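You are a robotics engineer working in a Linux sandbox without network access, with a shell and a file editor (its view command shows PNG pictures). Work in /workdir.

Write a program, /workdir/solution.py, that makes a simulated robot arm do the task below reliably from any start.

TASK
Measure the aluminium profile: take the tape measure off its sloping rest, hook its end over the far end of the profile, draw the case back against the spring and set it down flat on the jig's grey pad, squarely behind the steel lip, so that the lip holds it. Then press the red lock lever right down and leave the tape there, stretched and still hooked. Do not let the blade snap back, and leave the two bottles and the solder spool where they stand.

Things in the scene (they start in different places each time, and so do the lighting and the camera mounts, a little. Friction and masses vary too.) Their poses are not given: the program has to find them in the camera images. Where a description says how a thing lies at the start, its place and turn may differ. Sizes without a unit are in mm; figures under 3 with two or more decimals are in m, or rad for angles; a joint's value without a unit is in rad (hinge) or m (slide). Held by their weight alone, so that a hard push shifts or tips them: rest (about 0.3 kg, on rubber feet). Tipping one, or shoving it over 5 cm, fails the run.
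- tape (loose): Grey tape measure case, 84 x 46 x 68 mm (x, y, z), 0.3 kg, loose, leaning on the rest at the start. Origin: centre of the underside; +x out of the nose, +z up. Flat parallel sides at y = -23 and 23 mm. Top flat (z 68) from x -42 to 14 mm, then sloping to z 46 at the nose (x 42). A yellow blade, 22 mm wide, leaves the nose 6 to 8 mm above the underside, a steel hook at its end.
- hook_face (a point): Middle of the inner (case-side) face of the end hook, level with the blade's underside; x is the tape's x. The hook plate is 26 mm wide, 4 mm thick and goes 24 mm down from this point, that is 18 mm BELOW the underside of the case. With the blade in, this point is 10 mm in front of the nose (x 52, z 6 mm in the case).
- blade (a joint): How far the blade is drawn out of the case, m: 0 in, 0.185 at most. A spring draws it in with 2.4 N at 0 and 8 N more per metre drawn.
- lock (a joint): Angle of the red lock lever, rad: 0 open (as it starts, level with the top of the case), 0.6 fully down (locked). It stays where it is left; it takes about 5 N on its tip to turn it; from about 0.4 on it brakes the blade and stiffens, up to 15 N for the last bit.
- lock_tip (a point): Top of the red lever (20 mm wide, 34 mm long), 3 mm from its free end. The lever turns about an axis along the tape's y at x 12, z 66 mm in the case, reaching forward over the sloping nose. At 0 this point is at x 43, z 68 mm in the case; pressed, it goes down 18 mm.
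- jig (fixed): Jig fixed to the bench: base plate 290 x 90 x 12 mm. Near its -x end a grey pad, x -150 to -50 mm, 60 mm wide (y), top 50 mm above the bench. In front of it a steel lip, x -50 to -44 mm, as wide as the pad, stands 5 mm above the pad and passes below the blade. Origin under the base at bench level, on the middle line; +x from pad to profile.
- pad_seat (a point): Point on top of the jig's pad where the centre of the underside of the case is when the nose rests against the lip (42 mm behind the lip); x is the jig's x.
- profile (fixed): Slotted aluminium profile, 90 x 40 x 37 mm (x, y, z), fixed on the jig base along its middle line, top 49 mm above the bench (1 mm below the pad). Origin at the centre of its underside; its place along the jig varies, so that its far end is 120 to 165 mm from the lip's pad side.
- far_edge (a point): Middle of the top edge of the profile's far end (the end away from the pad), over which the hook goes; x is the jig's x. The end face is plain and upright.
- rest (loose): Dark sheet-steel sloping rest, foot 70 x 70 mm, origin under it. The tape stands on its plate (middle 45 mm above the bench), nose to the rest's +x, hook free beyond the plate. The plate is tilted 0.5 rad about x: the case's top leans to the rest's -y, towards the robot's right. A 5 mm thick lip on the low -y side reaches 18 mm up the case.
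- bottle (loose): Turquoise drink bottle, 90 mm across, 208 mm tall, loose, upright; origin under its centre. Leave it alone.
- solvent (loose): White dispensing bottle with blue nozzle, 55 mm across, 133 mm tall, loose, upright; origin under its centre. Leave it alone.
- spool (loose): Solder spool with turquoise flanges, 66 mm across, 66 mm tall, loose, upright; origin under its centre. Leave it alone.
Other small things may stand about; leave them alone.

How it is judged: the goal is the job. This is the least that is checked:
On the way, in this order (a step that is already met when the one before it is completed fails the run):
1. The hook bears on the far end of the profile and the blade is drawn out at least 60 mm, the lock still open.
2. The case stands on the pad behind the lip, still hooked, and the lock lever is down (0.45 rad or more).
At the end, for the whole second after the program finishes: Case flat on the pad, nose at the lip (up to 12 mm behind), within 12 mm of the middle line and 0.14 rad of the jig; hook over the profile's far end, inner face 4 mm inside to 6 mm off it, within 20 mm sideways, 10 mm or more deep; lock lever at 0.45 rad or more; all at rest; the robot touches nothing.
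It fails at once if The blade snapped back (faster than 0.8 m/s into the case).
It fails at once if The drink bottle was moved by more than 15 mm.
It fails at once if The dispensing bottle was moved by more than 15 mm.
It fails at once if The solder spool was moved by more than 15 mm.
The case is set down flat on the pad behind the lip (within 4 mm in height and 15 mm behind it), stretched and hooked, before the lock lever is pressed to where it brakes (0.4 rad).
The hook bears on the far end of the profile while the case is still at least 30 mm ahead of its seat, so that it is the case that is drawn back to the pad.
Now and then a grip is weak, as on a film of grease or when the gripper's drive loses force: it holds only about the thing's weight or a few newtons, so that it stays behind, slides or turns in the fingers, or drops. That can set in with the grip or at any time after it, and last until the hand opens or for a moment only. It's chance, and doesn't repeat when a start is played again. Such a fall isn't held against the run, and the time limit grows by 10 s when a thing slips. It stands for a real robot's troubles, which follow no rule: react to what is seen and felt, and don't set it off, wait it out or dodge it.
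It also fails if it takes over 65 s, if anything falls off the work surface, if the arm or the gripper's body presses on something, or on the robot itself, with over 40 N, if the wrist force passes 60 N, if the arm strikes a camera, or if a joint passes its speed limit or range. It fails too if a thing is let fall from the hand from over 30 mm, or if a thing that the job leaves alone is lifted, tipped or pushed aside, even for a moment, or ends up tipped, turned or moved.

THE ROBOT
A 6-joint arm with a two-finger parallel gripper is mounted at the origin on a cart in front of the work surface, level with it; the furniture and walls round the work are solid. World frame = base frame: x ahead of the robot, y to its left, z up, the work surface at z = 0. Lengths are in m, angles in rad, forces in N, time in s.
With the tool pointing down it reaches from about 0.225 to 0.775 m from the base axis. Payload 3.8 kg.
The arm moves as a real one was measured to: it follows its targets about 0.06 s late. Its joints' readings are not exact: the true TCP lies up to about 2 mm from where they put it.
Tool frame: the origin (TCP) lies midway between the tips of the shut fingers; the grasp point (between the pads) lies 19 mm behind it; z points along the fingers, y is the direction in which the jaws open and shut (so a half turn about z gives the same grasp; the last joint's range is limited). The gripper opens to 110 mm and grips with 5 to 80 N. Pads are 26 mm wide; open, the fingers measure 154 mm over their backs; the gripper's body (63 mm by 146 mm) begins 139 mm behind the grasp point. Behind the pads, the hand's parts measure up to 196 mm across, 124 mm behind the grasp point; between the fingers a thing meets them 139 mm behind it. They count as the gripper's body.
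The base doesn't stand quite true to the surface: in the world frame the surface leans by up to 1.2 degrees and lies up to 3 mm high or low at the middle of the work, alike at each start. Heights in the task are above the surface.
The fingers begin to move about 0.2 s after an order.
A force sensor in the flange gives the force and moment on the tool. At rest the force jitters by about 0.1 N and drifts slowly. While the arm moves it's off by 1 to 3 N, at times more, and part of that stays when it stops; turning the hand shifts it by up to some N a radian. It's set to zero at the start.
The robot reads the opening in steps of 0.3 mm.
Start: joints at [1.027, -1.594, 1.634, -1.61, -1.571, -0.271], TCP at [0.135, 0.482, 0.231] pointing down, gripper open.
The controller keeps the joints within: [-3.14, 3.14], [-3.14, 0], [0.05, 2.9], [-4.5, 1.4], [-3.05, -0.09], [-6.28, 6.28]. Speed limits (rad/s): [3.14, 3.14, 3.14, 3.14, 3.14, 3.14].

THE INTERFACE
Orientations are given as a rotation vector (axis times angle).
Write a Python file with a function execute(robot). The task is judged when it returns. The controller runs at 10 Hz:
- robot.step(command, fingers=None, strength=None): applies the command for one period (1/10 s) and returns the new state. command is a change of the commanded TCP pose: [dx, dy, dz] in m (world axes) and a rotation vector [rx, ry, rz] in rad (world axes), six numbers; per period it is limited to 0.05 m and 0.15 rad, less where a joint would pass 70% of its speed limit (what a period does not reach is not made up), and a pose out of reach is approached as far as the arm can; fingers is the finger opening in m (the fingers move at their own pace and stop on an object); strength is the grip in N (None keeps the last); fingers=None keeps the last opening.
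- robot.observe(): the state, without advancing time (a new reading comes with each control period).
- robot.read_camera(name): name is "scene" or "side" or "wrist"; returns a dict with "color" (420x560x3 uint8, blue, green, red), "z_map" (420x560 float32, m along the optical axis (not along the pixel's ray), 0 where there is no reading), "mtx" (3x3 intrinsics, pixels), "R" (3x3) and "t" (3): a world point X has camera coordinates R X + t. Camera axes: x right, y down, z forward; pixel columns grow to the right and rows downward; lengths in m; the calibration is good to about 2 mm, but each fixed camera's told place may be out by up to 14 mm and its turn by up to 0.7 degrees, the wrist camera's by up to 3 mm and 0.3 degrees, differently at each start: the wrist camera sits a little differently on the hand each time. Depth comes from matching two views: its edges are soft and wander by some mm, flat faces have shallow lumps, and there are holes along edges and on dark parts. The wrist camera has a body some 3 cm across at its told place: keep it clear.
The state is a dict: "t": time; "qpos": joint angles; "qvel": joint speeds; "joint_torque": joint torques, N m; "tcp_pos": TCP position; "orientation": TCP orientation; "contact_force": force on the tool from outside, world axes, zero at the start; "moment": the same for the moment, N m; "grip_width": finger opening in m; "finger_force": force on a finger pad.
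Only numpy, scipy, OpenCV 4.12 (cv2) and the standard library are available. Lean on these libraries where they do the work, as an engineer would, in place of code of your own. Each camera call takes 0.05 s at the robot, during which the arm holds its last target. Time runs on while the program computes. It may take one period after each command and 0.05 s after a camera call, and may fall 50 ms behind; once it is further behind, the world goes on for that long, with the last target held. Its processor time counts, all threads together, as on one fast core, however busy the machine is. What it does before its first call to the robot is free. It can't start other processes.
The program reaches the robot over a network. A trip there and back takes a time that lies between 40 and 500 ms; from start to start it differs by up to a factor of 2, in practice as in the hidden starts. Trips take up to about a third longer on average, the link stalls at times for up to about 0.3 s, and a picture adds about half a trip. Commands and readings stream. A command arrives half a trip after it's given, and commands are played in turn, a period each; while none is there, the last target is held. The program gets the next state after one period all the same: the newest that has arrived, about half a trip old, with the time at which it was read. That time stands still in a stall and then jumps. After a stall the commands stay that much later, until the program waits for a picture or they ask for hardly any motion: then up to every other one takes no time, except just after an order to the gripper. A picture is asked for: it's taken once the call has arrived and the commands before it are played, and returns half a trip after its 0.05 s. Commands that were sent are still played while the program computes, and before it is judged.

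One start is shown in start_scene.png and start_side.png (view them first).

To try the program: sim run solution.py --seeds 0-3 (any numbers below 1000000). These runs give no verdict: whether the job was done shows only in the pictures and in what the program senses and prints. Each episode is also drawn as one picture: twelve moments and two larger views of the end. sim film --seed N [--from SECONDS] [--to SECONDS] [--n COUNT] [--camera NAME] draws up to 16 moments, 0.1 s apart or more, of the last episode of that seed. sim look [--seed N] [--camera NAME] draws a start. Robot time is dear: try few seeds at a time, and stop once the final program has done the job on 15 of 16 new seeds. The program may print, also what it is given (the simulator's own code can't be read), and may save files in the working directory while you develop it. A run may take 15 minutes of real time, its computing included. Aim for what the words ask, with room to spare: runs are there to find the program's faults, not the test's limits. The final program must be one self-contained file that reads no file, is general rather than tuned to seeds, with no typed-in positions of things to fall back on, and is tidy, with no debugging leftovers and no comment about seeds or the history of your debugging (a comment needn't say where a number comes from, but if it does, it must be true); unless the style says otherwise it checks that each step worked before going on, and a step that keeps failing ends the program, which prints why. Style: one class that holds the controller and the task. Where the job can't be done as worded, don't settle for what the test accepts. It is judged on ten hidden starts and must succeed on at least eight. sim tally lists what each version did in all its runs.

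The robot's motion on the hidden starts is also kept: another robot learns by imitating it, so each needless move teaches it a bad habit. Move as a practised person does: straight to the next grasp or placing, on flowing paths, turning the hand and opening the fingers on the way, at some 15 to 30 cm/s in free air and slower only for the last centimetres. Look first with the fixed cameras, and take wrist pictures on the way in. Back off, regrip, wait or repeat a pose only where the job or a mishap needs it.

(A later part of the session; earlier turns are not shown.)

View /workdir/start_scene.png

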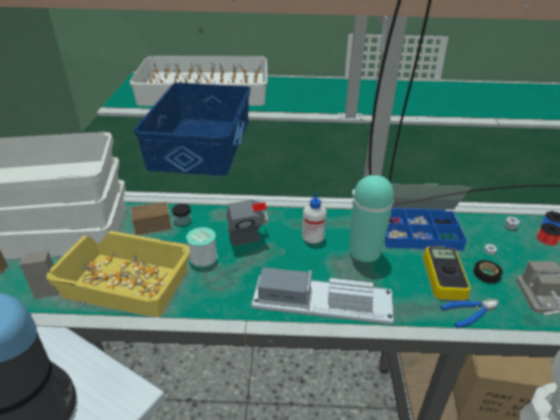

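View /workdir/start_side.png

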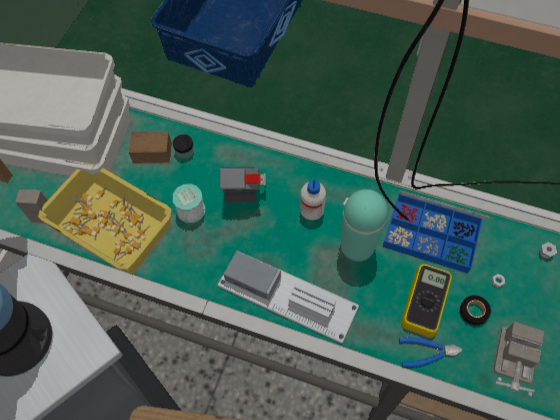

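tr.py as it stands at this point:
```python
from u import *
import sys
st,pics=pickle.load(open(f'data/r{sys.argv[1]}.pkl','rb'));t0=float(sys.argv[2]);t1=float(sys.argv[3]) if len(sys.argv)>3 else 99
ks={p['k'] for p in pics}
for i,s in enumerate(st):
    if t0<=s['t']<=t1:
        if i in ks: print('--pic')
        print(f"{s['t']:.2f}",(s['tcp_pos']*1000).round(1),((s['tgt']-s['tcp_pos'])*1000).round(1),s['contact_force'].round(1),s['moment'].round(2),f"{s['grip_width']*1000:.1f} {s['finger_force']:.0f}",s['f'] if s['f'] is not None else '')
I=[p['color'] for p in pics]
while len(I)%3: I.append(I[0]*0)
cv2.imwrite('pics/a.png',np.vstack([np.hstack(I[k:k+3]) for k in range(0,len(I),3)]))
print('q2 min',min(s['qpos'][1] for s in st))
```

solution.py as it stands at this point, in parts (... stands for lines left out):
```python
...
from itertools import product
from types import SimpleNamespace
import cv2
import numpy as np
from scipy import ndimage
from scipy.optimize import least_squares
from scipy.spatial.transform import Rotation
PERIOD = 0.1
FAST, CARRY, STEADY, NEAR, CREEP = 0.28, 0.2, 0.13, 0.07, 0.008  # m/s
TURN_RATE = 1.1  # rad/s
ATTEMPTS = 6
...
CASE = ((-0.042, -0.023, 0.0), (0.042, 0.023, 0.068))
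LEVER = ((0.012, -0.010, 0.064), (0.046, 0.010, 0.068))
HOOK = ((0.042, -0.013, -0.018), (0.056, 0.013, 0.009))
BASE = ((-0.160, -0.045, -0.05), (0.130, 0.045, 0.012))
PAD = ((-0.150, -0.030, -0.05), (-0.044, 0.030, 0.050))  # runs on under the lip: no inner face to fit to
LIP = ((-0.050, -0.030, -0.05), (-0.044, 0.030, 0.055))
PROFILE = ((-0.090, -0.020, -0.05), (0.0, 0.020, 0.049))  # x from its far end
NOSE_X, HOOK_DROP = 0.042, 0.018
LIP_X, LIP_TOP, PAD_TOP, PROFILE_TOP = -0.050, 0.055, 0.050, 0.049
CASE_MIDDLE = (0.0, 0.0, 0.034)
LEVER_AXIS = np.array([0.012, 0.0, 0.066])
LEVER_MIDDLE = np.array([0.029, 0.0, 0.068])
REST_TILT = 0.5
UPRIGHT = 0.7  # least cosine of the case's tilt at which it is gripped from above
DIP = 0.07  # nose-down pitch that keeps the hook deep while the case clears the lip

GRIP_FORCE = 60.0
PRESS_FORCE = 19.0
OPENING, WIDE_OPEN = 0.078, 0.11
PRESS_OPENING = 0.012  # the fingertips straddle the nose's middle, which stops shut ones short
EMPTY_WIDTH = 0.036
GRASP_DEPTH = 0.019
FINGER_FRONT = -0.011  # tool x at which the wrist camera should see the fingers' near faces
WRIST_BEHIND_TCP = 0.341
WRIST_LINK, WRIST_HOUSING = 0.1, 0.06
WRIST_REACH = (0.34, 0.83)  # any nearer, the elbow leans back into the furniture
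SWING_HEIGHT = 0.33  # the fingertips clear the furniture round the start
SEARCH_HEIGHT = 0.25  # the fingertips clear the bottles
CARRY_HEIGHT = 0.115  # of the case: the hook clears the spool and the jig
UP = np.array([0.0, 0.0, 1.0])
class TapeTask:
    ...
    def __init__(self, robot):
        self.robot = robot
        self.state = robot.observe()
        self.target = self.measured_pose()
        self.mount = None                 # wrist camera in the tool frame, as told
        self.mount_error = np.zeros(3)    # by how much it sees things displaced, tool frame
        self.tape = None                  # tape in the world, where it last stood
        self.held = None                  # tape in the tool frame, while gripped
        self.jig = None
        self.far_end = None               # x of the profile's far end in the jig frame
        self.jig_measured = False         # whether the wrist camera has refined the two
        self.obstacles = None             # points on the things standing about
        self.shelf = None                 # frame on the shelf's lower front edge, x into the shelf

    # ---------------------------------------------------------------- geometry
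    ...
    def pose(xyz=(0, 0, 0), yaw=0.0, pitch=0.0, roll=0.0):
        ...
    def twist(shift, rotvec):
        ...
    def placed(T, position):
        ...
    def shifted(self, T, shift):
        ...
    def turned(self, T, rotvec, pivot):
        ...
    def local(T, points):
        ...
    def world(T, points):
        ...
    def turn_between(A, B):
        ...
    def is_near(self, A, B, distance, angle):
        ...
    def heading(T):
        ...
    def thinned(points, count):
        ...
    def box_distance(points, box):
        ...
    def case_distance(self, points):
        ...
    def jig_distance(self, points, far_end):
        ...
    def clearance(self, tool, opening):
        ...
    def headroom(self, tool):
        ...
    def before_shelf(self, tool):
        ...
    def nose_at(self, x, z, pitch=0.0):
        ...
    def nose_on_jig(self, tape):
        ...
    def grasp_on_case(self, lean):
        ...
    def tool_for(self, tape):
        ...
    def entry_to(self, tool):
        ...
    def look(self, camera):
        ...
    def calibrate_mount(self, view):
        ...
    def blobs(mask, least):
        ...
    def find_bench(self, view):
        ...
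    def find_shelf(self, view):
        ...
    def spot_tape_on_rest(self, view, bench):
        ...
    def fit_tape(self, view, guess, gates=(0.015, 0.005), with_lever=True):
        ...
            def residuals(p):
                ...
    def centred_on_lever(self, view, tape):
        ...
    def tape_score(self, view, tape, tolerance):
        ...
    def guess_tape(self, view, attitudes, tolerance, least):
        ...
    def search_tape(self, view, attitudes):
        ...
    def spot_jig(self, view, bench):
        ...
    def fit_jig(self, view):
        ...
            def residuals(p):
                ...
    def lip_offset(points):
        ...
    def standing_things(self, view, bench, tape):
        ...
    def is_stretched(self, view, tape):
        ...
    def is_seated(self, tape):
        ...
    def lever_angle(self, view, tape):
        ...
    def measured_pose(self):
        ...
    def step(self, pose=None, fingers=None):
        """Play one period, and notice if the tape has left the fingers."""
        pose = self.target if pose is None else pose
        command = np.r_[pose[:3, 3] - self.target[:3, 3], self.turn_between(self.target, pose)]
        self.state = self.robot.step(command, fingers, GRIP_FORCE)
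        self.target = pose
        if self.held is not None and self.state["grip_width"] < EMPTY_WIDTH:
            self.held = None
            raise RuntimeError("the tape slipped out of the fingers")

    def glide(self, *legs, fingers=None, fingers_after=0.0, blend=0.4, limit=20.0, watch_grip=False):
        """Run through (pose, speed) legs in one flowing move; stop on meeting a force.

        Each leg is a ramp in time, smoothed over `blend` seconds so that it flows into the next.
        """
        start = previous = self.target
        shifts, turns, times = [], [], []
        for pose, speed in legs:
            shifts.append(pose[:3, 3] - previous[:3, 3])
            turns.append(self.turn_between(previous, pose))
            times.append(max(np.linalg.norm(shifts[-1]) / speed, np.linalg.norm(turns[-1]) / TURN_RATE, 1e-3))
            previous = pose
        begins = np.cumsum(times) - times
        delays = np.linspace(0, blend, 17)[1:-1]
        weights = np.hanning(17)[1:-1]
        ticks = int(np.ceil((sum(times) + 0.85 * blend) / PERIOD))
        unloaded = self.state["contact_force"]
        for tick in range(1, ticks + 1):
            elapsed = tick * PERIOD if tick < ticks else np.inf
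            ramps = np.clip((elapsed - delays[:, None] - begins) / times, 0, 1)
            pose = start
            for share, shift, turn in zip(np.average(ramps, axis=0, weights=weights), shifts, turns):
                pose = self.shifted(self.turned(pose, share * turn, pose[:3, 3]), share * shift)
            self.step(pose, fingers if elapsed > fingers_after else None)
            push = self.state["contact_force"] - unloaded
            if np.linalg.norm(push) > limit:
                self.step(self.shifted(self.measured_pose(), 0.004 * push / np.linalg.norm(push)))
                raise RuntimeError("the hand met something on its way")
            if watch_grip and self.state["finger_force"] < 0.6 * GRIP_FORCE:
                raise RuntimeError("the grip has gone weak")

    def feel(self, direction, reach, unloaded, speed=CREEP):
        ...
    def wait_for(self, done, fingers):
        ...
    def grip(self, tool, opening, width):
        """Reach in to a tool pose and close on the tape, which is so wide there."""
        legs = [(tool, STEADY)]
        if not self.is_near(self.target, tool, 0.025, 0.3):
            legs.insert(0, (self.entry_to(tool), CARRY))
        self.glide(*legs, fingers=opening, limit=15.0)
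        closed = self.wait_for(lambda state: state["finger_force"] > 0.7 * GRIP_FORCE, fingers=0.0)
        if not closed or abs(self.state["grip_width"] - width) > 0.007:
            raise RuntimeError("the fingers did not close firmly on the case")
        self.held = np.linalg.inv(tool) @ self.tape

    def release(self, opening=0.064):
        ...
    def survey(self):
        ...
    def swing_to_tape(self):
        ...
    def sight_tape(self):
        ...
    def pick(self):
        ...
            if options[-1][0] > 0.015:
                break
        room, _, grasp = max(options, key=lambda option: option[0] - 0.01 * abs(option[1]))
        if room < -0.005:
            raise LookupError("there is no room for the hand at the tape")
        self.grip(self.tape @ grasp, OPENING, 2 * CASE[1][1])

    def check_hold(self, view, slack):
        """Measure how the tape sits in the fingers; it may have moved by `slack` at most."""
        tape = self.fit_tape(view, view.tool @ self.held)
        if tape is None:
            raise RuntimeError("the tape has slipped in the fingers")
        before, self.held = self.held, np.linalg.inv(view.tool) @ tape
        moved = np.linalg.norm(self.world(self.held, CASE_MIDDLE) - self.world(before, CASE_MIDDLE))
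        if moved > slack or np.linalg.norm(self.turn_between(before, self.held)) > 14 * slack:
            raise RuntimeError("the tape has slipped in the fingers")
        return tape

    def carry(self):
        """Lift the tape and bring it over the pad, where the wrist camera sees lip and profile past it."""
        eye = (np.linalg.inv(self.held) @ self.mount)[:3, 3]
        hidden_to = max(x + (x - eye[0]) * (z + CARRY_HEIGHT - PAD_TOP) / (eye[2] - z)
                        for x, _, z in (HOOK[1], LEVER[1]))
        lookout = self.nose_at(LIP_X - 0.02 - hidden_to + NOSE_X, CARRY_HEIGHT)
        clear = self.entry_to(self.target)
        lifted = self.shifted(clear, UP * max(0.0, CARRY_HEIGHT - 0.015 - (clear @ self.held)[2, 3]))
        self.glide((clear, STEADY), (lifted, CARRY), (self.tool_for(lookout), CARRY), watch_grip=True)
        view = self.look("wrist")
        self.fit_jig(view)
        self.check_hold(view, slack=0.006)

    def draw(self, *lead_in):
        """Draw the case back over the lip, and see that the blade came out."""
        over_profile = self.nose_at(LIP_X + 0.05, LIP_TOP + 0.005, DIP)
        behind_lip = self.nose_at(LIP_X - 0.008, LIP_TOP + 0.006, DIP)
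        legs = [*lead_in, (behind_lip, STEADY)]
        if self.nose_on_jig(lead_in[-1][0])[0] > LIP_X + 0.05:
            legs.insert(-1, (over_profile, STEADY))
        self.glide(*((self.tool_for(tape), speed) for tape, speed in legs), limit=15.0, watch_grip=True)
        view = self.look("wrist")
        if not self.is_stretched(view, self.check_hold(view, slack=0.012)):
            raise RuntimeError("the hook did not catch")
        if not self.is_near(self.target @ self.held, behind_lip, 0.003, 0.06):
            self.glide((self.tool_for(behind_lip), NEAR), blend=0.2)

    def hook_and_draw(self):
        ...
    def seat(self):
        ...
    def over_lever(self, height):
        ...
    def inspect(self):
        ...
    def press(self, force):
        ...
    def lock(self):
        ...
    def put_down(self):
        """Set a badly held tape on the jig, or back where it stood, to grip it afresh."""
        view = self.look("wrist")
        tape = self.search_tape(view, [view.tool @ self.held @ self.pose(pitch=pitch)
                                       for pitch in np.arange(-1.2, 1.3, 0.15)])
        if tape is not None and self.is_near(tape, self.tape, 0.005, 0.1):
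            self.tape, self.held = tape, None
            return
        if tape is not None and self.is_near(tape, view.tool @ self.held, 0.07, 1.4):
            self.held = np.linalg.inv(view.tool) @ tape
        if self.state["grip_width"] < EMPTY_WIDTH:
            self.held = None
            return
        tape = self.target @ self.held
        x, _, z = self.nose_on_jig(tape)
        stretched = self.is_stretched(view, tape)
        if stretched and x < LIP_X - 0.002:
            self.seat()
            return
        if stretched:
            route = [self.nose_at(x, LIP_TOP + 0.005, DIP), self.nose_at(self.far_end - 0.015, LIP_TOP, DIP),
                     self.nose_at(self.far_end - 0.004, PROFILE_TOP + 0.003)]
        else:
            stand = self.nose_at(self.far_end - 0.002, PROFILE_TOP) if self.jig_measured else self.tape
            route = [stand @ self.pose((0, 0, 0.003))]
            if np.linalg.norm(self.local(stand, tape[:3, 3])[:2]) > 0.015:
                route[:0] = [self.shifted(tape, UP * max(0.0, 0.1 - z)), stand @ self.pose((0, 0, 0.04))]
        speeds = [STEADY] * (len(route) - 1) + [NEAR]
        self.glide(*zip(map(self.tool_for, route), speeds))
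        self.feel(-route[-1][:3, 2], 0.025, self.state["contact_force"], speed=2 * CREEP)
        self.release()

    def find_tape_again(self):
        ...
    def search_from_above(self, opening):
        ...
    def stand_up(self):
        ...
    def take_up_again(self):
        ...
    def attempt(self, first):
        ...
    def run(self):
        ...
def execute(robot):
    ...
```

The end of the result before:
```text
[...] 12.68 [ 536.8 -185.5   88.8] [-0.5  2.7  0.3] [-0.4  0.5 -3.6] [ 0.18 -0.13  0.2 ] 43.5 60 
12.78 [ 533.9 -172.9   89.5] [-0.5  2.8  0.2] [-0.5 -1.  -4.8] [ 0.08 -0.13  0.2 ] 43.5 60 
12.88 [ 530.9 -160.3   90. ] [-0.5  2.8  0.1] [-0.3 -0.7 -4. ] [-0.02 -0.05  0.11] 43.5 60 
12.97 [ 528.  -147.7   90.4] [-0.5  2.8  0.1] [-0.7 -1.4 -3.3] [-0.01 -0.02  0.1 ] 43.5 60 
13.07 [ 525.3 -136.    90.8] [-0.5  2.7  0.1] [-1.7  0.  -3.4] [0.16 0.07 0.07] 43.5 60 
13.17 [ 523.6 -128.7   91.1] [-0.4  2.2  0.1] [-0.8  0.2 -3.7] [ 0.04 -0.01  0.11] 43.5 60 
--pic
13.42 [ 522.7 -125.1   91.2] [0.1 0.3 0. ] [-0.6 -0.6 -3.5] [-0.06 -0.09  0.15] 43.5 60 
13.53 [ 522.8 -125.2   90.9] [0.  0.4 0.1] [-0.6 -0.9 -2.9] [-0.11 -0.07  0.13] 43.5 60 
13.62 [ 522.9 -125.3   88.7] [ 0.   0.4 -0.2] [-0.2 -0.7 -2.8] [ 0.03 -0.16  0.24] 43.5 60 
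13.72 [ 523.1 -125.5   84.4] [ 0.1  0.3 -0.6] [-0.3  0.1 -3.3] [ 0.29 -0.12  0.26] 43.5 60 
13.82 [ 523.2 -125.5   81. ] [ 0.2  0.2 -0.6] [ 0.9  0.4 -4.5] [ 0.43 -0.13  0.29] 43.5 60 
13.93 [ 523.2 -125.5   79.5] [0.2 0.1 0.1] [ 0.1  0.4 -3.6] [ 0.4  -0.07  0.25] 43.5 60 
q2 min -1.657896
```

```bash
cd /workdir && cat flt.py; python3 tr.py 61977 5.0 7.7
```

```text

def weak(n0):
    def f(s,fi,st):
        if s.n>=n0 and not getattr(s,'done',0):
            if fi: s.done=1
            else: return fi,8.
        return fi,st
    return f
def drop(n0,k=2,w=.06):
    def f(s,fi,st):
        if n0<=s.n<n0+k: return w,st
        if s.n==n0+k and fi is None: return 0.,st
        return fi,st
    return f
5.09 [626.6 -73.8 110.5] [ 0.6  0.4 -1. ] [-4.   2.3 -2.7] [-0.7   1.77  0.14] 78.0 0 0.078
5.19 [631.8 -71.1  99. ] [ 0.9  0.4 -1.1] [-1.9  2.4 -0.9] [-0.7   1.57  0.08] 78.0 0 0.078
5.29 [637.6 -68.5  87.9] [ 0.8  0.4 -1.3] [-2.4  1.6 -1. ] [-0.71  1.54  0.07] 78.0 0 0.078
5.39 [642.3 -66.3  78.3] [ 0.7  0.3 -1.2] [-2.3  1.8 -2.5] [-0.72  1.59  0.07] 78.0 0 0.078
5.49 [644.9 -65.   72.9] [ 0.5  0.1 -0.4] [-1.8  2.4 -1.6] [-0.71  1.57  0.07] 78.0 0 0.078
5.58 [645.6 -64.7  71.6] [ 0.1 -0.1  0.1] [-2.5  2.  -0.7] [-0.71  1.53  0.06] 78.0 0 0.0
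5.69 [645.7 -64.8  71.6] [ 0.  -0.   0.1] [-2.5  1.7 -0.6] [-0.7   1.53  0.05] 78.0 0 0.0
5.78 [645.7 -64.8  71.7] [ 0. -0.  0.] [-2.5  2.1 -0.5] [-0.69  1.51  0.06] 73.2 0 0.0
5.89 [645.7 -64.9  71.6] [0.  0.1 0.1] [-3.1  1.5 -1. ] [-0.96  1.75 -0.02] 43.8 60 0.0
5.99 [645.7 -64.9  71.6] [0.1 0.2 0.1] [-2.3  1.3 -1.6] [-1.08  1.73 -0.11] 43.8 60 
6.09 [645.3 -65.   71.7] [0.3 0.2 0.2] [-1.8  2.  -4.2] [-1.06  2.12 -0.  ] 44.6 29 
--pic
6.42 [643.7 -65.5  74.6] [ 0.3 -0.   0.5] [-2.3  2.2 -4.5] [-1.01  2.21  0.08] 43.5 60 0.078
6.53 [643.8 -65.5  74.5] [ 0.3 -0.   0.5] [-2.2  2.3 -4.4] [-1.    2.22  0.07] 43.5 60 0.078
6.62 [643.8 -65.5  74.7] [ 0.2 -0.1  0.4] [-2.1  2.  -0.4] [-0.71  1.5   0.05] 50.5 0 0.078
6.72 [644.1 -65.6  75.1] [ 0. -0.  0.] [-1.8  2.1 -0.7] [-0.71  1.52  0.06] 72.9 0 0.078
--pic
6.96 [644.1 -65.6  75.1] [-0. -0. -0.] [-2.   2.2 -0.9] [-0.69  1.52  0.06] 78.0 0 0.078
7.07 [644.  -65.4  74.9] [-0.  -0.1  0. ] [-1.8  1.8 -0.7] [-0.7   1.5   0.04] 78.0 0 0.078
7.17 [643.8 -64.7  73.7] [-0.   0.1 -0.2] [-2.2  1.5 -0.6] [-0.7   1.51  0.06] 78.0 0 0.078
7.27 [643.6 -63.8  72.2] [-0.   0.1 -0.3] [-1.6  1.9 -0.8] [-0.72  1.54  0.07] 78.0 0 0.078
7.37 [643.4 -63.4  71.4] [ 0.   0.  -0.1] [-1.8  1.7 -1. ] [-0.7   1.51  0.07] 78.0 0 0.0
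7.47 [643.4 -63.3  71.4] [ 0. -0.  0.] [-2.   2.  -0.7] [-0.71  1.52  0.05] 78.0 0 0.0
7.57 [643.4 -63.3  71.4] [ 0. -0.  0.] [-1.9  1.8 -0.6] [-0.72  1.5   0.06] 71.3 0 0.0
7.67 [643.4 -63.4  71.3] [0.1 0.1 0.1] [-3.3  1.9 -2.1] [-0.84  1.88  0.05] 43.5 60 0.0
q2 min -1.657896
```

```bash
cd /workdir && cp solution.py v31.py && python3 - <<'E'
s=open('solution.py').read()
def rep(a,b):
    global s
    assert s.count(a)==1,a
    s=s.replace(a,b)
rep("""        self.shelf = None                 # frame on the shelf's lower front edge, x into the shelf
""","""        self.shelf = None                 # frame on the shelf's lower front edge, x into the shelf
        self.hold_view = None             # wrist picture of the held tape, until the arm moves on
""")
rep("""        self.target = pose
        if self.held is not None and""","""        self.target, self.hold_view = pose, None
        if self.held is not None and""")
rep("""blend=0.4, limit=20.0, watch_grip=False):
        \"\"\"Run through (pose, speed) legs in one flowing move; stop on meeting a force.

        Each leg is a ramp in time, smoothed over `blend` seconds so that it flows into the next.
""","""blend=0.4, limit=20.0, slack=None):
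        \"\"\"Run through (pose, speed) legs in one flowing move; stop on meeting a force.

        Each leg is a ramp in time, smoothed over `blend` seconds so that it flows into the next.
        With `slack` given, a lapse in the grip halts the move until the hold has been checked.
""")
rep("""            if watch_grip and self.state["finger_force"] < 0.6 * GRIP_FORCE:
                raise RuntimeError("the grip has gone weak")
""","""            if slack and self.state["finger_force"] < WEAK_GRIP:
                print(f"At {self.state['t']:.1f} s: the grip lapsed.")
                self.check_hold(slack)
""")
rep("GRIP_FORCE = 60.0\n","GRIP_FORCE, WEAK_GRIP = 60.0, 40.0\n")
rep("""state["finger_force"] > 0.7 * GRIP_FORCE""","""state["finger_force"] > WEAK_GRIP""")
rep("""    def check_hold(self, view, slack):
        \"\"\"Measure how the tape sits in the fingers; it may have moved by `slack` at most.\"\"\"
        tape = self.fit_tape(view, view.tool @ self.held)
""","""    def look_at_hold(self):
        self.hold_view = self.hold_view or self.look("wrist")
        return self.hold_view

    def check_hold(self, slack):
        \"\"\"See that the grip is firm and the tape has moved in it by `slack` at most; return its pose.\"\"\"
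        view = self.look_at_hold()
        if self.state["finger_force"] < WEAK_GRIP:
            raise RuntimeError("the grip has gone weak")
        tape = self.fit_tape(view, view.tool @ self.held)
""")
rep("""CARRY), watch_grip=True)
        view = self.look("wrist")
        self.fit_jig(view)
        self.check_hold(view, slack=0.006)
""","""CARRY), slack=0.008)
        self.fit_jig(self.look_at_hold())
        self.check_hold(slack=0.006)
""")
rep("""limit=15.0, watch_grip=True)
        view = self.look("wrist")
        if not self.is_stretched(view, self.check_hold(view, slack=0.012)):
""","""limit=15.0, slack=0.003)
        if not self.is_stretched(self.look_at_hold(), self.check_hold(slack=0.012)):
""")
rep("""afresh.\"\"\"
        view = self.look("wrist")
""","""afresh.\"\"\"
        view = self.look_at_hold()
""")
rep("""            route = [stand @ self.pose((0, 0, 0.003))]
""","""            route = [stand @ self.pose((0, 0.002, 0.007))]  # a little aside, to miss the rest's lip
""")
open('solution.py','w').write(s)
E
cat >> flt.py <<'E'
def lapse(n0,k):
    def f(s,fi,st):
        return (fi,5.) if n0<=s.n<n0+k else (fi,st)
    return f
E
(cat solution.py tail.py flt.py; echo "FAULT=lapse(3,2)") > dev.py; sim run dev.py --seeds 103
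(cat solution.py tail.py flt.py; echo "FAULT=weak(5)") > dev.py; sim run dev.py --seeds 102
```

```text
seed 103: ran (22.73 s, 0.19 s of it while the program computed)
  peaks (forces smoothed over 0.04 s; joint_speed as a share of its limit): {'wrist_N': 23.02, 'joint_speed': 0.31}
  printed:
    At 6.3 s: the grip lapsed.
    At 6.5 s: the grip has gone weak.
    Done: nose 0.7 mm behind the lip and 1.0 mm off the middle line, lever at 0.57 rad, far end 153 mm from the lip.
    log 21291 [ 0.0014 -0.0007  0.    ] 8 pics
seed 103 drawn, picture: /workdir/pics/film_58_103.png
1 run
seed 102: ran (22.33 s, 0.14 s of it while the program computed)
  peaks (forces smoothed over 0.04 s; joint_speed as a share of its limit): {'wrist_N': 21.19, 'joint_speed': 0.28}
  printed:
    At 6.1 s: the grip lapsed.
    At 6.3 s: the grip has gone weak.
    Done: nose 0.6 mm behind the lip and 1.4 mm off the middle line, lever at 0.57 rad, far end 153 mm from the lip.
    log 39776 [-0.0015  0.0004  0.    ] 8 pics
seed 102 drawn, picture: /workdir/pics/film_59_102.png
1 run
```

```bash
cd /workdir && python3 tr.py 21291 5.8 10.2; echo; python3 tr.py 39776 5.6 9.8
```

```text
5.91 [561.5 -49.4  69. ] [-0.  -0.2 -0.1] [-1.6  0.1  0.4] [-0.88 -0.23  0.09] 43.8 60 0.0
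6.01 [561.5 -49.4  69. ] [-0.  -0.2 -0.1] [-1.6  0.1  0.2] [-0.88 -0.23  0.09] 43.8 60 
6.11 [561.5 -49.4  69. ] [ 0.  -0.3  0.2] [-1.4  0.1 -0.1] [-0.92 -0.29  0.06] 43.8 60 
6.21 [561.4 -49.6  69.2] [ 0.4 -1.5  3.3] [-1.3  0.5 -5.3] [-1.68 -0.48 -0.01] 43.8 60 
6.31 [561.4 -50.9  71.9] [ 1.1 -3.7  9.3] [-1.3 -0.  -7.3] [-2.15 -0.38  0.08] 45.7 5 
--pic
6.72 [563.3 -59.4  92.6] [0.2 0.1 0.3] [-1.6 -1.5 -5.7] [-2.17 -0.39  0.09] 43.8 60 
6.83 [563.3 -59.3  92.4] [ 0.2 -0.   0.4] [-1.7 -1.6 -5.2] [-2.14 -0.4   0.07] 43.8 60 
6.92 [563.1 -58.5  90.9] [0.2 0.1 0.3] [-1.1 -1.8 -4.9] [-2.14 -0.4   0.06] 43.8 60 
7.03 [562.6 -56.4  86.9] [ 0.   0.4 -0.2] [-0.8 -1.7 -4.6] [-2.12 -0.39  0.07] 43.8 60 
7.12 [561.7 -53.6  81.6] [ 0.1  0.4 -0.4] [-1.9 -0.5 -5. ] [-2.11 -0.38  0.07] 43.8 60 
7.22 [561.1 -51.6  77.9] [ 0.2  0.2 -0.1] [-1.2 -0.8 -6.1] [-2.13 -0.39  0.05] 43.8 60 
7.33 [561.  -50.9  76.7] [0.3 0.  0.3] [-1.2 -1.1 -5.3] [-2.12 -0.38  0.06] 43.8 60 
7.42 [561.  -50.9  76.5] [ 0.2 -0.   0.4] [-1.5 -1.2 -4.5] [-2.12 -0.36  0.06] 43.8 60 
7.53 [561.1 -50.3  75.4] [0.2 0.1 0.1] [-1.4 -1.2 -4.8] [-2.12 -0.39  0.05] 43.8 60 
7.62 [561.2 -49.4  74. ] [0.2 0.1 0.2] [-1.4 -1.4 -5. ] [-2.11 -0.37  0.05] 43.8 60 
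7.72 [561.2 -48.6  72.6] [0.2 0.1 0.2] [-1.5 -1.2 -5.3] [-2.12 -0.39  0.06] 43.8 60 
7.83 [561.3 -47.9  71.2] [0.2 0.1 0.2] [-1.6 -1.2 -5. ] [-2.14 -0.38  0.07] 43.8 60 
7.92 [561.4 -47.2  70.1] [ 0.2  0.3 -0.2] [-4.8 -6.8  8.8] [-1.23  0.98  0.82] 43.8 60 
8.03 [561.9 -47.3  69.8] [-0.2  1.1 -1.2] [ -7.1 -12.4  19.8] [-0.79  2.02  1.35] 43.8 60 
8.12 [561.7 -47.5  70.1] [-0.1  0.6 -0.2] [-1.6 -4.9 -0.6] [-2.25 -0.24  0.19] 43.8 60 0.064
8.22 [561.7 -47.5  70. ] [-0.2  0.6 -0.1] [-1.6 -5.8  1.7] [-2.18 -0.18  0.21] 43.8 60 0.064
8.32 [561.7 -47.4  70.1] [-0.1  0.5 -0.2] [-1.5 -1.5 -0.4] [-1.34 -0.24  0.07] 48.6 0 0.064
8.42 [561.6 -46.9  69.9] [ 0.  0. -0.] [-1.5 -1.7 -0.6] [-1.39 -0.25  0.08] 62.2 0 0.078
--pic
8.65 [561.6 -46.9  69.9] [ 0. -0.  0.] [-1.4 -1.5 -0.8] [-1.38 -0.25  0.08] 73.4 0 0.078
8.76 [561.6 -47.1  69.8] [ 0. -0.  0.] [-1.8 -1.2 -0.6] [-1.35 -0.22  0.09] 77.4 0 0.078
8.85 [561.6 -47.9  69.3] [ 0.  -0.2 -0.2] [-1.6 -1.2 -0.7] [-1.36 -0.25  0.07] 78.0 0 0.078
8.96 [561.8 -49.3  68.5] [-0.  -0.2 -0.1] [-1.5 -1.2 -0.5] [-1.4  -0.31  0.07] 78.0 0 0.078
9.06 [561.8 -49.8  68.2] [-0.  -0.1 -0. ] [-1.1 -1.1 -0.5] [-1.36 -0.3   0.05] 78.0 0 0.0
9.16 [561.8 -49.9  68.1] [-0. -0.  0.] [-1.5 -1.  -0.5] [-1.34 -0.3   0.07] 78.0 0 0.0
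9.26 [561.8 -49.9  68.1] [ 0. -0.  0.] [-1.4 -0.8 -0.3] [-1.35 -0.29  0.06] 71.3 0 0.0
9.36 [561.8 -49.6  68.3] [-0.1 -0.2 -0.2] [-1.8 -1.1  2.9] [-0.79  0.01  0.24] 43.8 60 0.0
9.46 [561.8 -49.7  68.4] [-0.1 -0.2 -0.2] [-1.8  0.4  1.7] [-0.48 -0.15  0.11] 43.8 60 
9.56 [561.8 -49.8  68.5] [ 0.  -0.2 -0.1] [-0.9  1.9 -4.7] [-1.12 -0.64 -0.14] 43.8 60 
9.66 [561.8 -51.1  71.2] [ 0.3 -0.2  0.5] [-1.4 -0.1 -7.6] [-2.15 -0.49  0.04] 43.8 60 
9.76 [562.5 -54.3  79.1] [ 0.4 -0.5  1.4] [-2.  -0.5 -6.5] [-2.12 -0.47  0.07] 43.8 60 
9.86 [563.7 -58.9  90.4] [ 0.4 -0.6  1.8] [-1.7 -0.1 -5.5] [-2.1  -0.46  0.06] 43.8 60 
9.96 [564.9 -63.7 102.5] [ 0.3 -0.5  1.8] [-0.9 -0.4 -4.7] [-2.04 -0.54  0.02] 43.8 60 
10.06 [565.1 -69.3 114. ] [ 0.2 -0.4  1.9] [ 0.9  0.5 -5.5] [-1.75 -0.69 -0.09] 43.8 60 
10.16 [562.5 -78.2 122.1] [-0.3 -0.8  1.5] [ 0.4  0.6 -4.1] [-1.69 -0.59 -0.07] 43.8 60 
q2 min -1.693572

5.61 [558.4  -9.8  67.1] [-0.  0. -0.] [ 0.1 -0.2  0.7] [-0.97  1.05  0.07] 44.1 60 
5.72 [558.4  -9.8  67.1] [-0.1 -0.   0.2] [ 1.5  0.  -0.7] [-1.07  0.86 -0.04] 44.1 60 
5.81 [558.   -9.8  67.4] [-0.7 -0.9  3.3] [ 1.6  1.4 -4. ] [-1.05  1.18  0.05] 44.1 60 
5.92 [556.5 -10.7  70.9] [-1.9 -2.3  8.5] [ 1.2  0.4 -5.4] [-1.32  1.57  0.05] 44.1 60 
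6.02 [553.9 -13.1  79.6] [-2.9 -3.1 11.6] [ 0.3  0.8 -5. ] [-1.28  1.52  0.03] 44.1 60 
6.11 [550.9 -16.   90.3] [-3.4 -3.4 13.1] [ 0.7 -0.2 -4.6] [-1.29  1.47  0.  ] 45.7 8 
--pic
6.52 [542.9 -23.7 114.8] [ 0.3 -0.   0.4] [ 0.8  0.2 -4. ] [-1.25  1.48  0.02] 45.7 8 
6.62 [543.  -23.6 114.5] [ 0.2 -0.1  0.5] [ 0.8  0.1 -3.2] [-1.24  1.43  0.01] 45.7 8 
6.71 [543.5 -23.2 113.1] [0.3 0.  0.2] [-0.2 -0.1 -2.6] [-1.26  1.54  0.05] 45.7 8 
6.82 [545.1 -22.  108.7] [ 0.4  0.1 -0.1] [ 0.3  0.3 -2.9] [-1.23  1.48  0.04] 45.7 8 
6.92 [547.2 -20.2 102.8] [ 0.5  0.2 -0.4] [-0.2  0.2 -2.8] [-1.27  1.49  0.03] 45.7 8 
7.02 [549.5 -18.3  96.4] [ 0.6  0.2 -0.3] [ 0.   0.7 -3.2] [-1.26  1.49  0.02] 45.7 8 
7.11 [551.5 -16.6  90.6] [ 0.8  0.3 -0.8] [ 0.7 -0.2 -2.9] [-1.28  1.48  0.01] 45.7 8 
7.22 [554.  -14.5  83.7] [ 0.6  0.2 -0.3] [ 0.7 -0.1 -3.5] [-1.3   1.52  0.02] 45.7 8 
7.32 [555.9 -12.9  78.2] [ 0.6  0.2 -0.3] [ 0.8  0.4 -4.1] [-1.31  1.54  0.01] 45.7 8 
7.42 [557.  -11.9  74.9] [0.6 0.  0.1] [ 0.5  0.5 -4. ] [-1.32  1.55  0.03] 45.7 8 
7.51 [557.4 -11.6  73.9] [ 0.4 -0.1  0.4] [ 0.4 -0.2 -3.1] [-1.3   1.54  0.02] 45.7 8 
7.62 [558.  -11.2  72.7] [0.4 0.  0.3] [ 0.6 -0.3 -3.1] [-1.3   1.53  0.02] 45.7 8 
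7.72 [558.6 -10.6  71.3] [0.4 0.  0.3] [ 0.4 -0.2 -3.6] [-1.3   1.52  0.02] 45.7 8 
7.82 [559.2 -10.1  70. ] [0.4 0.  0.3] [ 0.3 -0.1 -3.3] [-1.3   1.52  0.02] 45.7 8 
7.92 [559.8  -9.6  68.6] [0.4 0.  0.3] [ 0.4  0.2 -3.7] [-1.3   1.52  0.01] 45.7 8 
8.01 [560.7  -9.3  67.8] [ 0.1  0.3 -0.4] [-5.8 -2.2  9.4] [-0.69  1.84  0.4 ] 45.7 8 
8.12 [561.5  -9.1  66.9] [-0.1  0.6 -0.8] [-7.6 -4.  12.1] [-0.84  1.93  0.44] 45.7 8 
8.22 [560.9  -9.3  67.3] [-0.1  0.2  0.2] [ 0.3 -0.  -3. ] [-1.31  1.5   0.  ] 44.1 60 0.064
8.32 [560.6  -9.1  67.2] [0.2 0.1 0.2] [ 0.4 -0.5 -1.9] [-1.37  1.4  -0.04] 44.1 60 0.064
8.42 [560.6  -9.1  67.3] [0.2 0.  0.2] [0.5 0.1 0.4] [-0.9   0.99  0.01] 51.0 0 0.064
8.52 [560.8  -9.1  67.5] [0. 0. 0.] [ 0.6 -0.1  0.1] [-0.9   1.02  0.01] 62.5 0 0.078
--pic
8.74 [560.8  -9.   67.5] [ 0. -0.  0.] [ 0.4 -0.2  0.3] [-0.92  1.01  0.01] 73.4 0 0.078
8.84 [560.6  -9.   67.4] [ 0. -0.  0.] [ 0.4 -0.2  0.2] [-0.91  1.01 -0.  ] 77.4 0 0.078
8.95 [559.8  -9.1  67.4] [-0.1  0.   0. ] [ 0.3 -0.2  0.8] [-0.9  1.   0. ] 78.0 0 0.078
9.05 [558.9  -9.2  67.3] [-0.2 -0.  -0. ] [0.7 0.3 0.4] [-0.86  0.97  0.02] 78.0 0 0.078
9.15 [558.5  -9.2  67.3] [-0.1 -0.  -0.1] [0.9 0.1 0.3] [-0.87  0.97  0.01] 78.0 0 0.0
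9.25 [558.4  -9.2  67.3] [-0. -0. -0.] [0.9 0.1 0.1] [-0.88  0.98  0.01] 78.0 0 0.0
9.35 [558.4  -9.2  67.3] [ 0. -0. -0.] [1.1 0.1 0.3] [-0.89  0.97  0.02] 71.3 0 0.0
9.45 [558.3  -9.3  67.2] [0.1 0.  0.1] [-0.5 -0.1 -1.2] [-1.06  1.34  0.05] 43.8 60 0.0
9.55 [558.3  -9.3  67.2] [0.1 0.1 0.1] [ 0.5 -0.2 -1. ] [-1.11  1.18 -0.01] 43.8 60 
9.65 [558.   -9.3  67.3] [ 0.3 -0.   0.2] [ 2.2  1.2 -4.1] [-1.07  1.14  0.03] 43.8 60 
9.75 [556.9 -10.   70.1] [ 0.4 -0.2  0.7] [ 1.3  1.2 -5.7] [-1.31  1.51  0.02] 43.8 60 
q2 min -1.7667
```

```bash
cd /workdir && (cat solution.py tail.py flt.py; echo "FAULT=lambda s,f,st:(f,5.) if s.n in (3,46) else (f,st)") > dev.py; sim run dev.py --seeds 103 | tee o.txt; tag=$(grep -o 'log [0-9]*' o.txt | cut -d' ' -f2); python3 tr.py $tag 6.0 13.5
```

```text
seed 103: ran (27.12 s, 0.28 s of it while the program computed)
  peaks (forces smoothed over 0.04 s; joint_speed as a share of its limit): {'wrist_N': 32.46, 'joint_speed': 0.6}
  printed:
    At 6.3 s: the grip lapsed.
    At 10.9 s: the grip lapsed.
    At 11.0 s: the grip has gone weak.
    At 11.9 s: the hand met something on its way.
    Done: nose 0.8 mm behind the lip and 0.6 mm off the middle line, lever at 0.57 rad, far end 153 mm from the lip.
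    log 21291 [ 0.0014 -0.0007  0.    ] 10 pics
seed 103 drawn, picture: /workdir/pics/film_60_103.png
1 run
6.01 [561.5 -49.4  69. ] [-0.  -0.2 -0.1] [-1.6  0.1  0.2] [-0.88 -0.23  0.09] 43.8 60 
6.11 [561.5 -49.4  69. ] [ 0.  -0.3  0.2] [-1.4  0.1 -0.1] [-0.92 -0.29  0.06] 43.8 60 
6.21 [561.4 -49.6  69.2] [ 0.4 -1.5  3.3] [-1.3  0.5 -5.3] [-1.68 -0.48 -0.01] 43.8 60 
6.31 [561.4 -50.9  71.9] [ 1.1 -3.7  9.3] [-1.3 -0.  -7.3] [-2.15 -0.38  0.08] 45.7 5 
--pic
6.65 [563.3 -59.6  93.2] [ 0.2  0.3 -0.3] [-1.6  0.5 -9.7] [-2.26 -0.44  0.07] 43.8 60 
6.74 [563.8 -63.1 101.9] [ 0.6 -1.1  3.1] [-1.1 -1.5 -5. ] [-2.09 -0.48  0.01] 43.8 60 
6.85 [564.2 -69.5 114.4] [ 0.2 -0.4  1.9] [-0.6  0.  -4.4] [-1.78 -0.61 -0.08] 43.8 60 
6.95 [561.6 -78.4 122.2] [-0.4 -1.1  1.4] [ 0.3 -0.  -4.6] [-1.83 -0.54 -0.06] 43.8 60 
7.05 [556.5 -90.4 125.7] [-1.1 -2.6  1. ] [-1.2  0.2 -5.2] [-1.9  -0.29  0.05] 43.8 60 
7.15 [ 550.3 -104.6  127.9] [-1.1 -2.8  0.7] [-2.  -0.8 -4.1] [-1.85 -0.17  0.07] 43.8 60 
7.25 [ 544.  -118.9  129.8] [-1.1 -2.8  0.7] [-0.9 -0.9 -5.7] [-1.75 -0.11  0.06] 43.8 60 
7.35 [ 537.7 -133.3  131.7] [-1.1 -2.8  0.7] [-0.9 -1.3 -5.2] [-1.62 -0.05  0.08] 43.8 60 
7.44 [ 531.9 -146.5  133.4] [-1.6 -4.1  0.9] [-2.2  0.  -4.9] [-1.48 -0.04  0.08] 43.8 60 
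7.55 [ 525.1 -162.1  135.5] [-1.  -2.9  0.7] [-3.  -0.6 -4. ] [-1.32  0.    0.09] 43.8 60 
7.65 [ 518.9 -176.5  137.5] [-1.1 -2.9  0.7] [-2.5 -1.  -4.3] [-1.17  0.01  0.08] 43.8 60 
7.75 [ 512.6 -190.8  139.3] [-1.  -2.9  0.7] [-1.9 -0.9 -4.6] [-1.04 -0.01  0.08] 43.8 60 
7.85 [ 506.3 -205.1  141.2] [-1.1 -3.   0.7] [-3.4  0.3 -3.3] [-0.96  0.03  0.09] 43.8 60 
7.95 [ 500.8 -217.9  142.9] [-0.9 -2.7  0.7] [-2.9 -1.3 -3.7] [-1.05  0.09  0.1 ] 43.8 60 
8.05 [ 497.4 -225.6  144. ] [-0.4 -1.5  0.5] [-3.1 -1.4 -4. ] [-0.94  0.03  0.09] 43.8 60 
--pic
8.29 [ 496.3 -228.2  144.3] [ 0.2 -0.1  0.4] [-2.6  0.2 -4.6] [-0.61 -0.12  0.07] 43.8 60 
8.39 [ 496.4 -228.5  144.2] [ 0.2 -0.2  0.4] [-3.8  1.4 -4.2] [-0.32  0.04  0.08] 43.8 60 
8.49 [ 498.  -232.6  143.2] [ 0.5 -1.1  0.1] [-4.2  2.7 -4.1] [-0.08  0.21  0.09] 43.8 60 
8.59 [ 502.6 -244.   140.8] [ 1.1 -3.  -0.5] [-4.   1.4 -3.8] [-0.35  0.08  0.08] 43.8 60 
8.69 [ 509.1 -260.9  136.8] [ 1.4 -3.9 -0.7] [-2.8  0.  -5. ] [-0.64 -0.11  0.09] 43.8 60 
8.79 [ 516.  -279.2  132.4] [ 1.5 -3.8 -0.6] [-3.   1.3 -5. ] [-0.72 -0.12  0.07] 43.8 60 
8.89 [ 523.  -297.4  128. ] [ 1.5 -3.8 -0.5] [-3.1  0.6 -4.1] [-0.75 -0.15  0.07] 43.8 60 
8.99 [ 530.  -315.7  123.7] [ 1.5 -3.8 -0.5] [-3.3  0.7 -3. ] [-0.76 -0.16  0.08] 43.8 60 
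9.08 [ 536.5 -332.4  119.8] [ 2.1 -5.3 -0.9] [-2.4  0.7 -3.3] [-0.79 -0.17  0.07] 43.8 60 
9.18 [ 543.5 -350.6  115.5] [ 2.1 -5.3 -0.9] [-3.1  0.3 -5.6] [-0.87 -0.23  0.06] 43.8 60 
9.29 [ 550.5 -368.9  110.5] [ 1.4 -3.4 -0.5] [-1.7 -1.8 -3.3] [-1.25 -0.44  0.05] 43.8 60 
9.39 [ 554.6 -379.8  104.9] [ 0.9 -1.8 -0.5] [-2.4 -2.1 -5.4] [-1.28 -0.46  0.06] 43.8 60 
9.49 [ 556.  -383.3   98.4] [ 0.4 -0.2 -0.7] [-2.5 -1.1 -4.7] [-0.98 -0.27  0.06] 43.8 60 
9.59 [ 556.2 -383.4   91.6] [ 0.2 -0.  -0.8] [-3.6 -0.7 -4.2] [-0.9  -0.22  0.07] 43.8 60 
9.68 [ 556.2 -383.    85.6] [ 0.1 -0.  -1.3] [-2.6 -0.5 -4.1] [-0.94 -0.27  0.07] 43.8 60 
9.79 [ 555.5 -381.2   80.4] [ 0.1  0.2 -0.2] [-2.6 -1.3 -4.5] [-1.06 -0.31  0.06] 43.8 60 
9.89 [ 554.2 -377.6   78.7] [-0.   0.6  0.4] [-2.4 -0.8 -4.6] [-0.97 -0.23  0.06] 43.8 60 
9.99 [ 552.6 -373.    78.7] [-0.1  0.8  0.6] [-1.9 -1.1 -4.3] [-0.99 -0.25  0.03] 43.8 60 
10.08 [ 550.7 -368.    78.9] [-0.5  1.7  0.5] [-1.4 -3.4 -4.5] [-1.9  -0.56  0.09] 43.8 60 
10.19 [ 547.4 -359.2   79.7] [-0.7  2.1  0.5] [-1.3 -3.8 -4.4] [-1.94 -0.78  0.06] 43.8 60 
10.29 [ 543.3 -348.    80.7] [-0.9  2.7  0.5] [-1.  -3.5 -4.2] [-1.83 -0.74  0.06] 43.8 60 
10.39 [ 538.8 -335.9   81.8] [-0.9  2.7  0.5] [-1.  -3.4 -5.9] [-1.84 -0.7   0.07] 43.8 60 
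10.49 [ 534.3 -323.8   82.9] [-0.9  2.7  0.5] [-0.5 -3.5 -5.4] [-1.89 -0.72  0.08] 43.8 60 
10.59 [ 529.8 -311.6   84. ] [-0.9  2.7  0.5] [-1.4 -2.8 -5.1] [-1.9  -0.72  0.1 ] 43.8 60 
10.69 [ 525.3 -299.5   85.1] [-0.9  2.7  0.4] [-1.7 -3.3 -5.3] [-1.94 -0.76  0.1 ] 43.8 60 
10.79 [ 520.9 -287.4   86.1] [-1.   2.8  0.4] [-2.1 -3.5 -4.8] [-1.98 -0.79  0.12] 43.8 60 
10.89 [ 516.3 -275.2   86.7] [-0.9  2.8  0.3] [-1.  -3.5 -5.3] [-1.95 -0.69  0.04] 45.7 5 
--pic
11.23 [ 510.6 -260.1   87.1] [ 0.2 -0.2  0.3] [-3.1 -0.5 -4.8] [-0.89 -0.14  0.07] 43.8 60 
11.34 [ 510.7 -260.1   87.1] [ 0.2 -0.2  0.3] [-3.5  1.3 -4.5] [-0.67 -0.11  0.07] 43.8 60 
11.44 [ 511.2 -261.2   87.4] [ 0.2 -0.4  0.3] [-3.8  2.2 -4.3] [-0.55 -0.05  0.08] 43.8 60 
11.54 [ 513.3 -266.2   87.6] [ 0.3 -0.7  0.2] [-3.   0.7 -4.3] [-0.9  -0.16  0.09] 43.8 60 
11.63 [ 516.5 -275.1   87.2] [ 0.9 -2.1  0.2] [-2.8  0.8 -4.8] [-1.15 -0.29  0.06] 43.8 60 
11.74 [ 521.2 -287.8   86.3] [ 0.7 -1.4  0.3] [-3.2  0.1 -4.8] [-1.2  -0.28  0.1 ] 43.8 60 
11.84 [ 524.6 -295.7   85.8] [ 1.8 -5.6  0.1] [-16.   29.9  12.8] [10.64  4.29  0.44] 43.8 60 
11.94 [ 528.9 -307.2   84.9] [ 2.  -6.3  0.2] [-4.6  9.5 -1.8] [4.13 1.15 0.09] 43.8 60 
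--pic
12.28 [ 523.  -292.3   87.2] [ 0.1 -0.1  0.3] [-2.7 -0.5 -5. ] [-1.33 -0.32  0.07] 43.8 60 
12.37 [ 523.  -292.3   87.4] [ 0.2 -0.1  0.4] [-2.7 -0.5 -5.4] [-1.38 -0.35  0.06] 43.8 60 
12.47 [ 522.9 -292.2   90.7] [ 0.2 -0.2  0.7] [-2.3  0.1 -6.8] [-1.45 -0.4   0.06] 43.8 60 
12.57 [ 522.9 -292.2   99.2] [ 0.2 -0.2  1.6] [-2.6 -0.4 -6. ] [-1.41 -0.32  0.08] 43.8 60 
12.68 [ 523.  -292.3  111.5] [ 0.2 -0.1  2. ] [-2.   0.4 -4.6] [-1.31 -0.3   0.09] 43.8 60 
12.78 [ 523.2 -292.6  124.1] [0.1 0.1 2.2] [-2.7  0.  -4.4] [-1.14 -0.25  0.07] 43.8 60 
12.88 [ 523.9 -294.7  133.4] [ 0.2 -0.3  2.4] [-3.9  1.  -3.6] [-0.89 -0.13  0.08] 43.8 60 
12.97 [ 526.3 -301.5  137.2] [ 0.5 -1.3  0.8] [-3.5  0.8 -3.9] [-0.84 -0.12  0.09] 43.8 60 
13.07 [ 530.1 -312.   135.5] [ 0.9 -2.1 -0.2] [-2.9  0.3 -5.6] [-0.86 -0.14  0.07] 43.8 60 
13.18 [ 534.2 -323.6  132.2] [ 1.  -2.4 -0.2] [-3.3  0.9 -4.4] [-0.66 -0.07  0.08] 43.8 60 
13.28 [ 538.4 -335.3  128.8] [ 1.  -2.5 -0.1] [-2.5  0.  -4. ] [-0.41  0.03  0.07] 43.8 60 
13.38 [ 542.7 -347.1  125.4] [ 1.  -2.5 -0.1] [-1.8  1.3 -3.7] [-0.15  0.13  0.08] 43.8 60 
13.47 [ 546.9 -358.9  122. ] [ 1.  -2.5 -0.1] [-2.5  0.4 -4.4] [0.09 0.21 0.07] 43.8 60 
q2 min -1.69356
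```

```bash
cd /workdir && sim film --seed 103 --from 10.7 --to 11.8 --n 12 --camera wrist
```

```text
picture: /workdir/pics/part_8_103.png
```

View /workdir/pics/part_8_103.png

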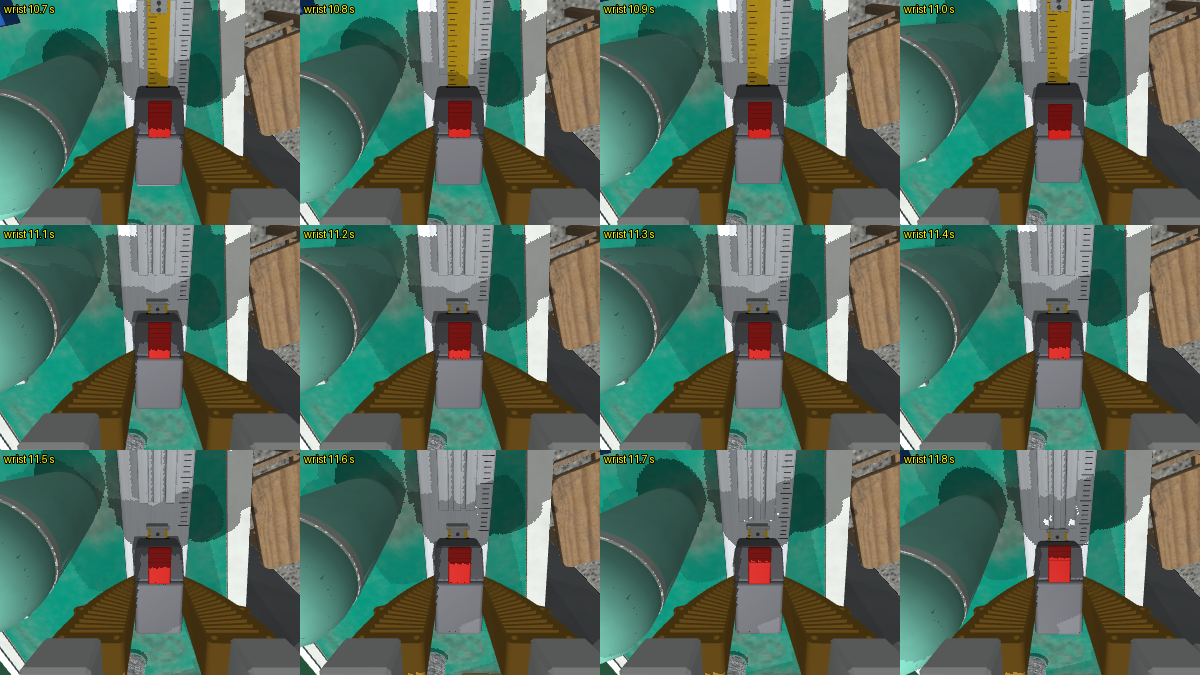

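```bash
cd /workdir && python3 - <<'E'
s=open('solution.py').read()
def rep(a,b):
    global s
    assert s.count(a)==1,a
    s=s.replace(a,b)
rep("""        self.hold_view = None             # wrist picture of the held tape, until the arm moves on
""","")
rep("self.target, self.hold_view = pose, None","self.target = pose")
rep("""    def look_at_hold(self):
        self.hold_view = self.hold_view or self.look("wrist")
        return self.hold_view

    def check_hold(self, slack):""","""    def check_hold(self, view, slack):""")
rep("""        view = self.look_at_hold()
        if self.state["finger""","""        if self.state["finger""")
rep("self.check_hold(slack)\n",'self.check_hold(self.look("wrist"), slack)\n')
rep("""        self.fit_jig(self.look_at_hold())
        self.check_hold(slack=0.006)
""","""        view = self.look("wrist")
        self.fit_jig(view)
        self.check_hold(view, slack=0.006)
""")
rep("""        if not self.is_stretched(self.look_at_hold(), self.check_hold(slack=0.012)):
""","""        view = self.look("wrist")
        if not self.is_stretched(view, self.check_hold(view, slack=0.012)):
""")
rep("view = self.look_at_hold()",'view = self.look("wrist")')
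open('solution.py','w').write(s)
E
diff v31.py solution.py; python3 -m pyflakes solution.py 2>&1 | head; awk 'length>120' solution.py; sim run solution.py --seeds 104-107
```

```text
38c38
< GRIP_FORCE = 60.0
---
> GRIP_FORCE, WEAK_GRIP = 60.0, 40.0
453c453
<     def glide(self, *legs, fingers=None, fingers_after=0.0, blend=0.4, limit=20.0, watch_grip=False):
---
>     def glide(self, *legs, fingers=None, fingers_after=0.0, blend=0.4, limit=20.0, slack=None):
456a457
>         With `slack` given, a lapse in the grip halts the move until the hold has been checked.
481,482c482,484
<             if watch_grip and self.state["finger_force"] < 0.6 * GRIP_FORCE:
<                 raise RuntimeError("the grip has gone weak")
---
>             if slack and self.state["finger_force"] < WEAK_GRIP:
>                 print(f"At {self.state['t']:.1f} s: the grip lapsed.")
>                 self.check_hold(self.look("wrist"), slack)
508c510
<         closed = self.wait_for(lambda state: state["finger_force"] > 0.7 * GRIP_FORCE, fingers=0.0)
---
>         closed = self.wait_for(lambda state: state["finger_force"] > WEAK_GRIP, fingers=0.0)
577c579,581
<         """Measure how the tape sits in the fingers; it may have moved by `slack` at most."""
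---
>         """See that the grip is firm and the tape has moved in it by `slack` at most; return its pose."""
>         if self.state["finger_force"] < WEAK_GRIP:
>             raise RuntimeError("the grip has gone weak")
595c599
<         self.glide((clear, STEADY), (lifted, CARRY), (self.tool_for(lookout), CARRY), watch_grip=True)
---
>         self.glide((clear, STEADY), (lifted, CARRY), (self.tool_for(lookout), CARRY), slack=0.008)
607c611
<         self.glide(*((self.tool_for(tape), speed) for tape, speed in legs), limit=15.0, watch_grip=True)
---
>         self.glide(*((self.tool_for(tape), speed) for tape, speed in legs), limit=15.0, slack=0.003)
705c709
<             route = [stand @ self.pose((0, 0, 0.003))]
---
>             route = [stand @ self.pose((0, 0.002, 0.007))]  # a little aside, to miss the rest's lip
seed 104: ran (18.22 s, 0.07 s of it while the program computed)
  peaks (forces smoothed over 0.04 s; joint_speed as a share of its limit): {'wrist_N': 20.5, 'joint_speed': 0.34}
  printed:
    Done: nose 0.7 mm behind the lip and 0.6 mm off the middle line, lever at 0.57 rad, far end 140 mm from the lip.
seed 105: ran (19.28 s, 0.13 s of it while the program computed)
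  peaks (forces smoothed over 0.04 s; joint_speed as a share of its limit): {'wrist_N': 41.77, 'joint_speed': 0.33}
  printed:
    Done: nose 0.8 mm behind the lip and 1.7 mm off the middle line, lever at 0.56 rad, far end 140 mm from the lip.
seed 106: ran (19.03 s, 0.07 s of it while the program computed)
  peaks (forces smoothed over 0.04 s; joint_speed as a share of its limit): {'wrist_N': 20.68, 'joint_speed': 0.35}
  printed:
    Done: nose 1.2 mm behind the lip and 1.4 mm off the middle line, lever at 0.58 rad, far end 166 mm from the lip.
seed 107: ran (23.55 s, 0.15 s of it while the program computed)
  peaks (forces smoothed over 0.04 s; joint_speed as a share of its limit): {'wrist_N': 26.27, 'joint_speed': 0.35}
  printed:
    At 9.6 s: the hand met something on its way.
    Done: nose 0.4 mm behind the lip and 0.6 mm off the middle line, lever at 0.54 rad, far end 144 mm from the lip.
seed 104 drawn, picture: /workdir/pics/film_64_104.png
seed 105 drawn, picture: /workdir/pics/film_64_105.png
seed 106 drawn, picture: /workdir/pics/film_64_106.png
seed 107 drawn, picture: /workdir/pics/film_64_107.png
4 run
```

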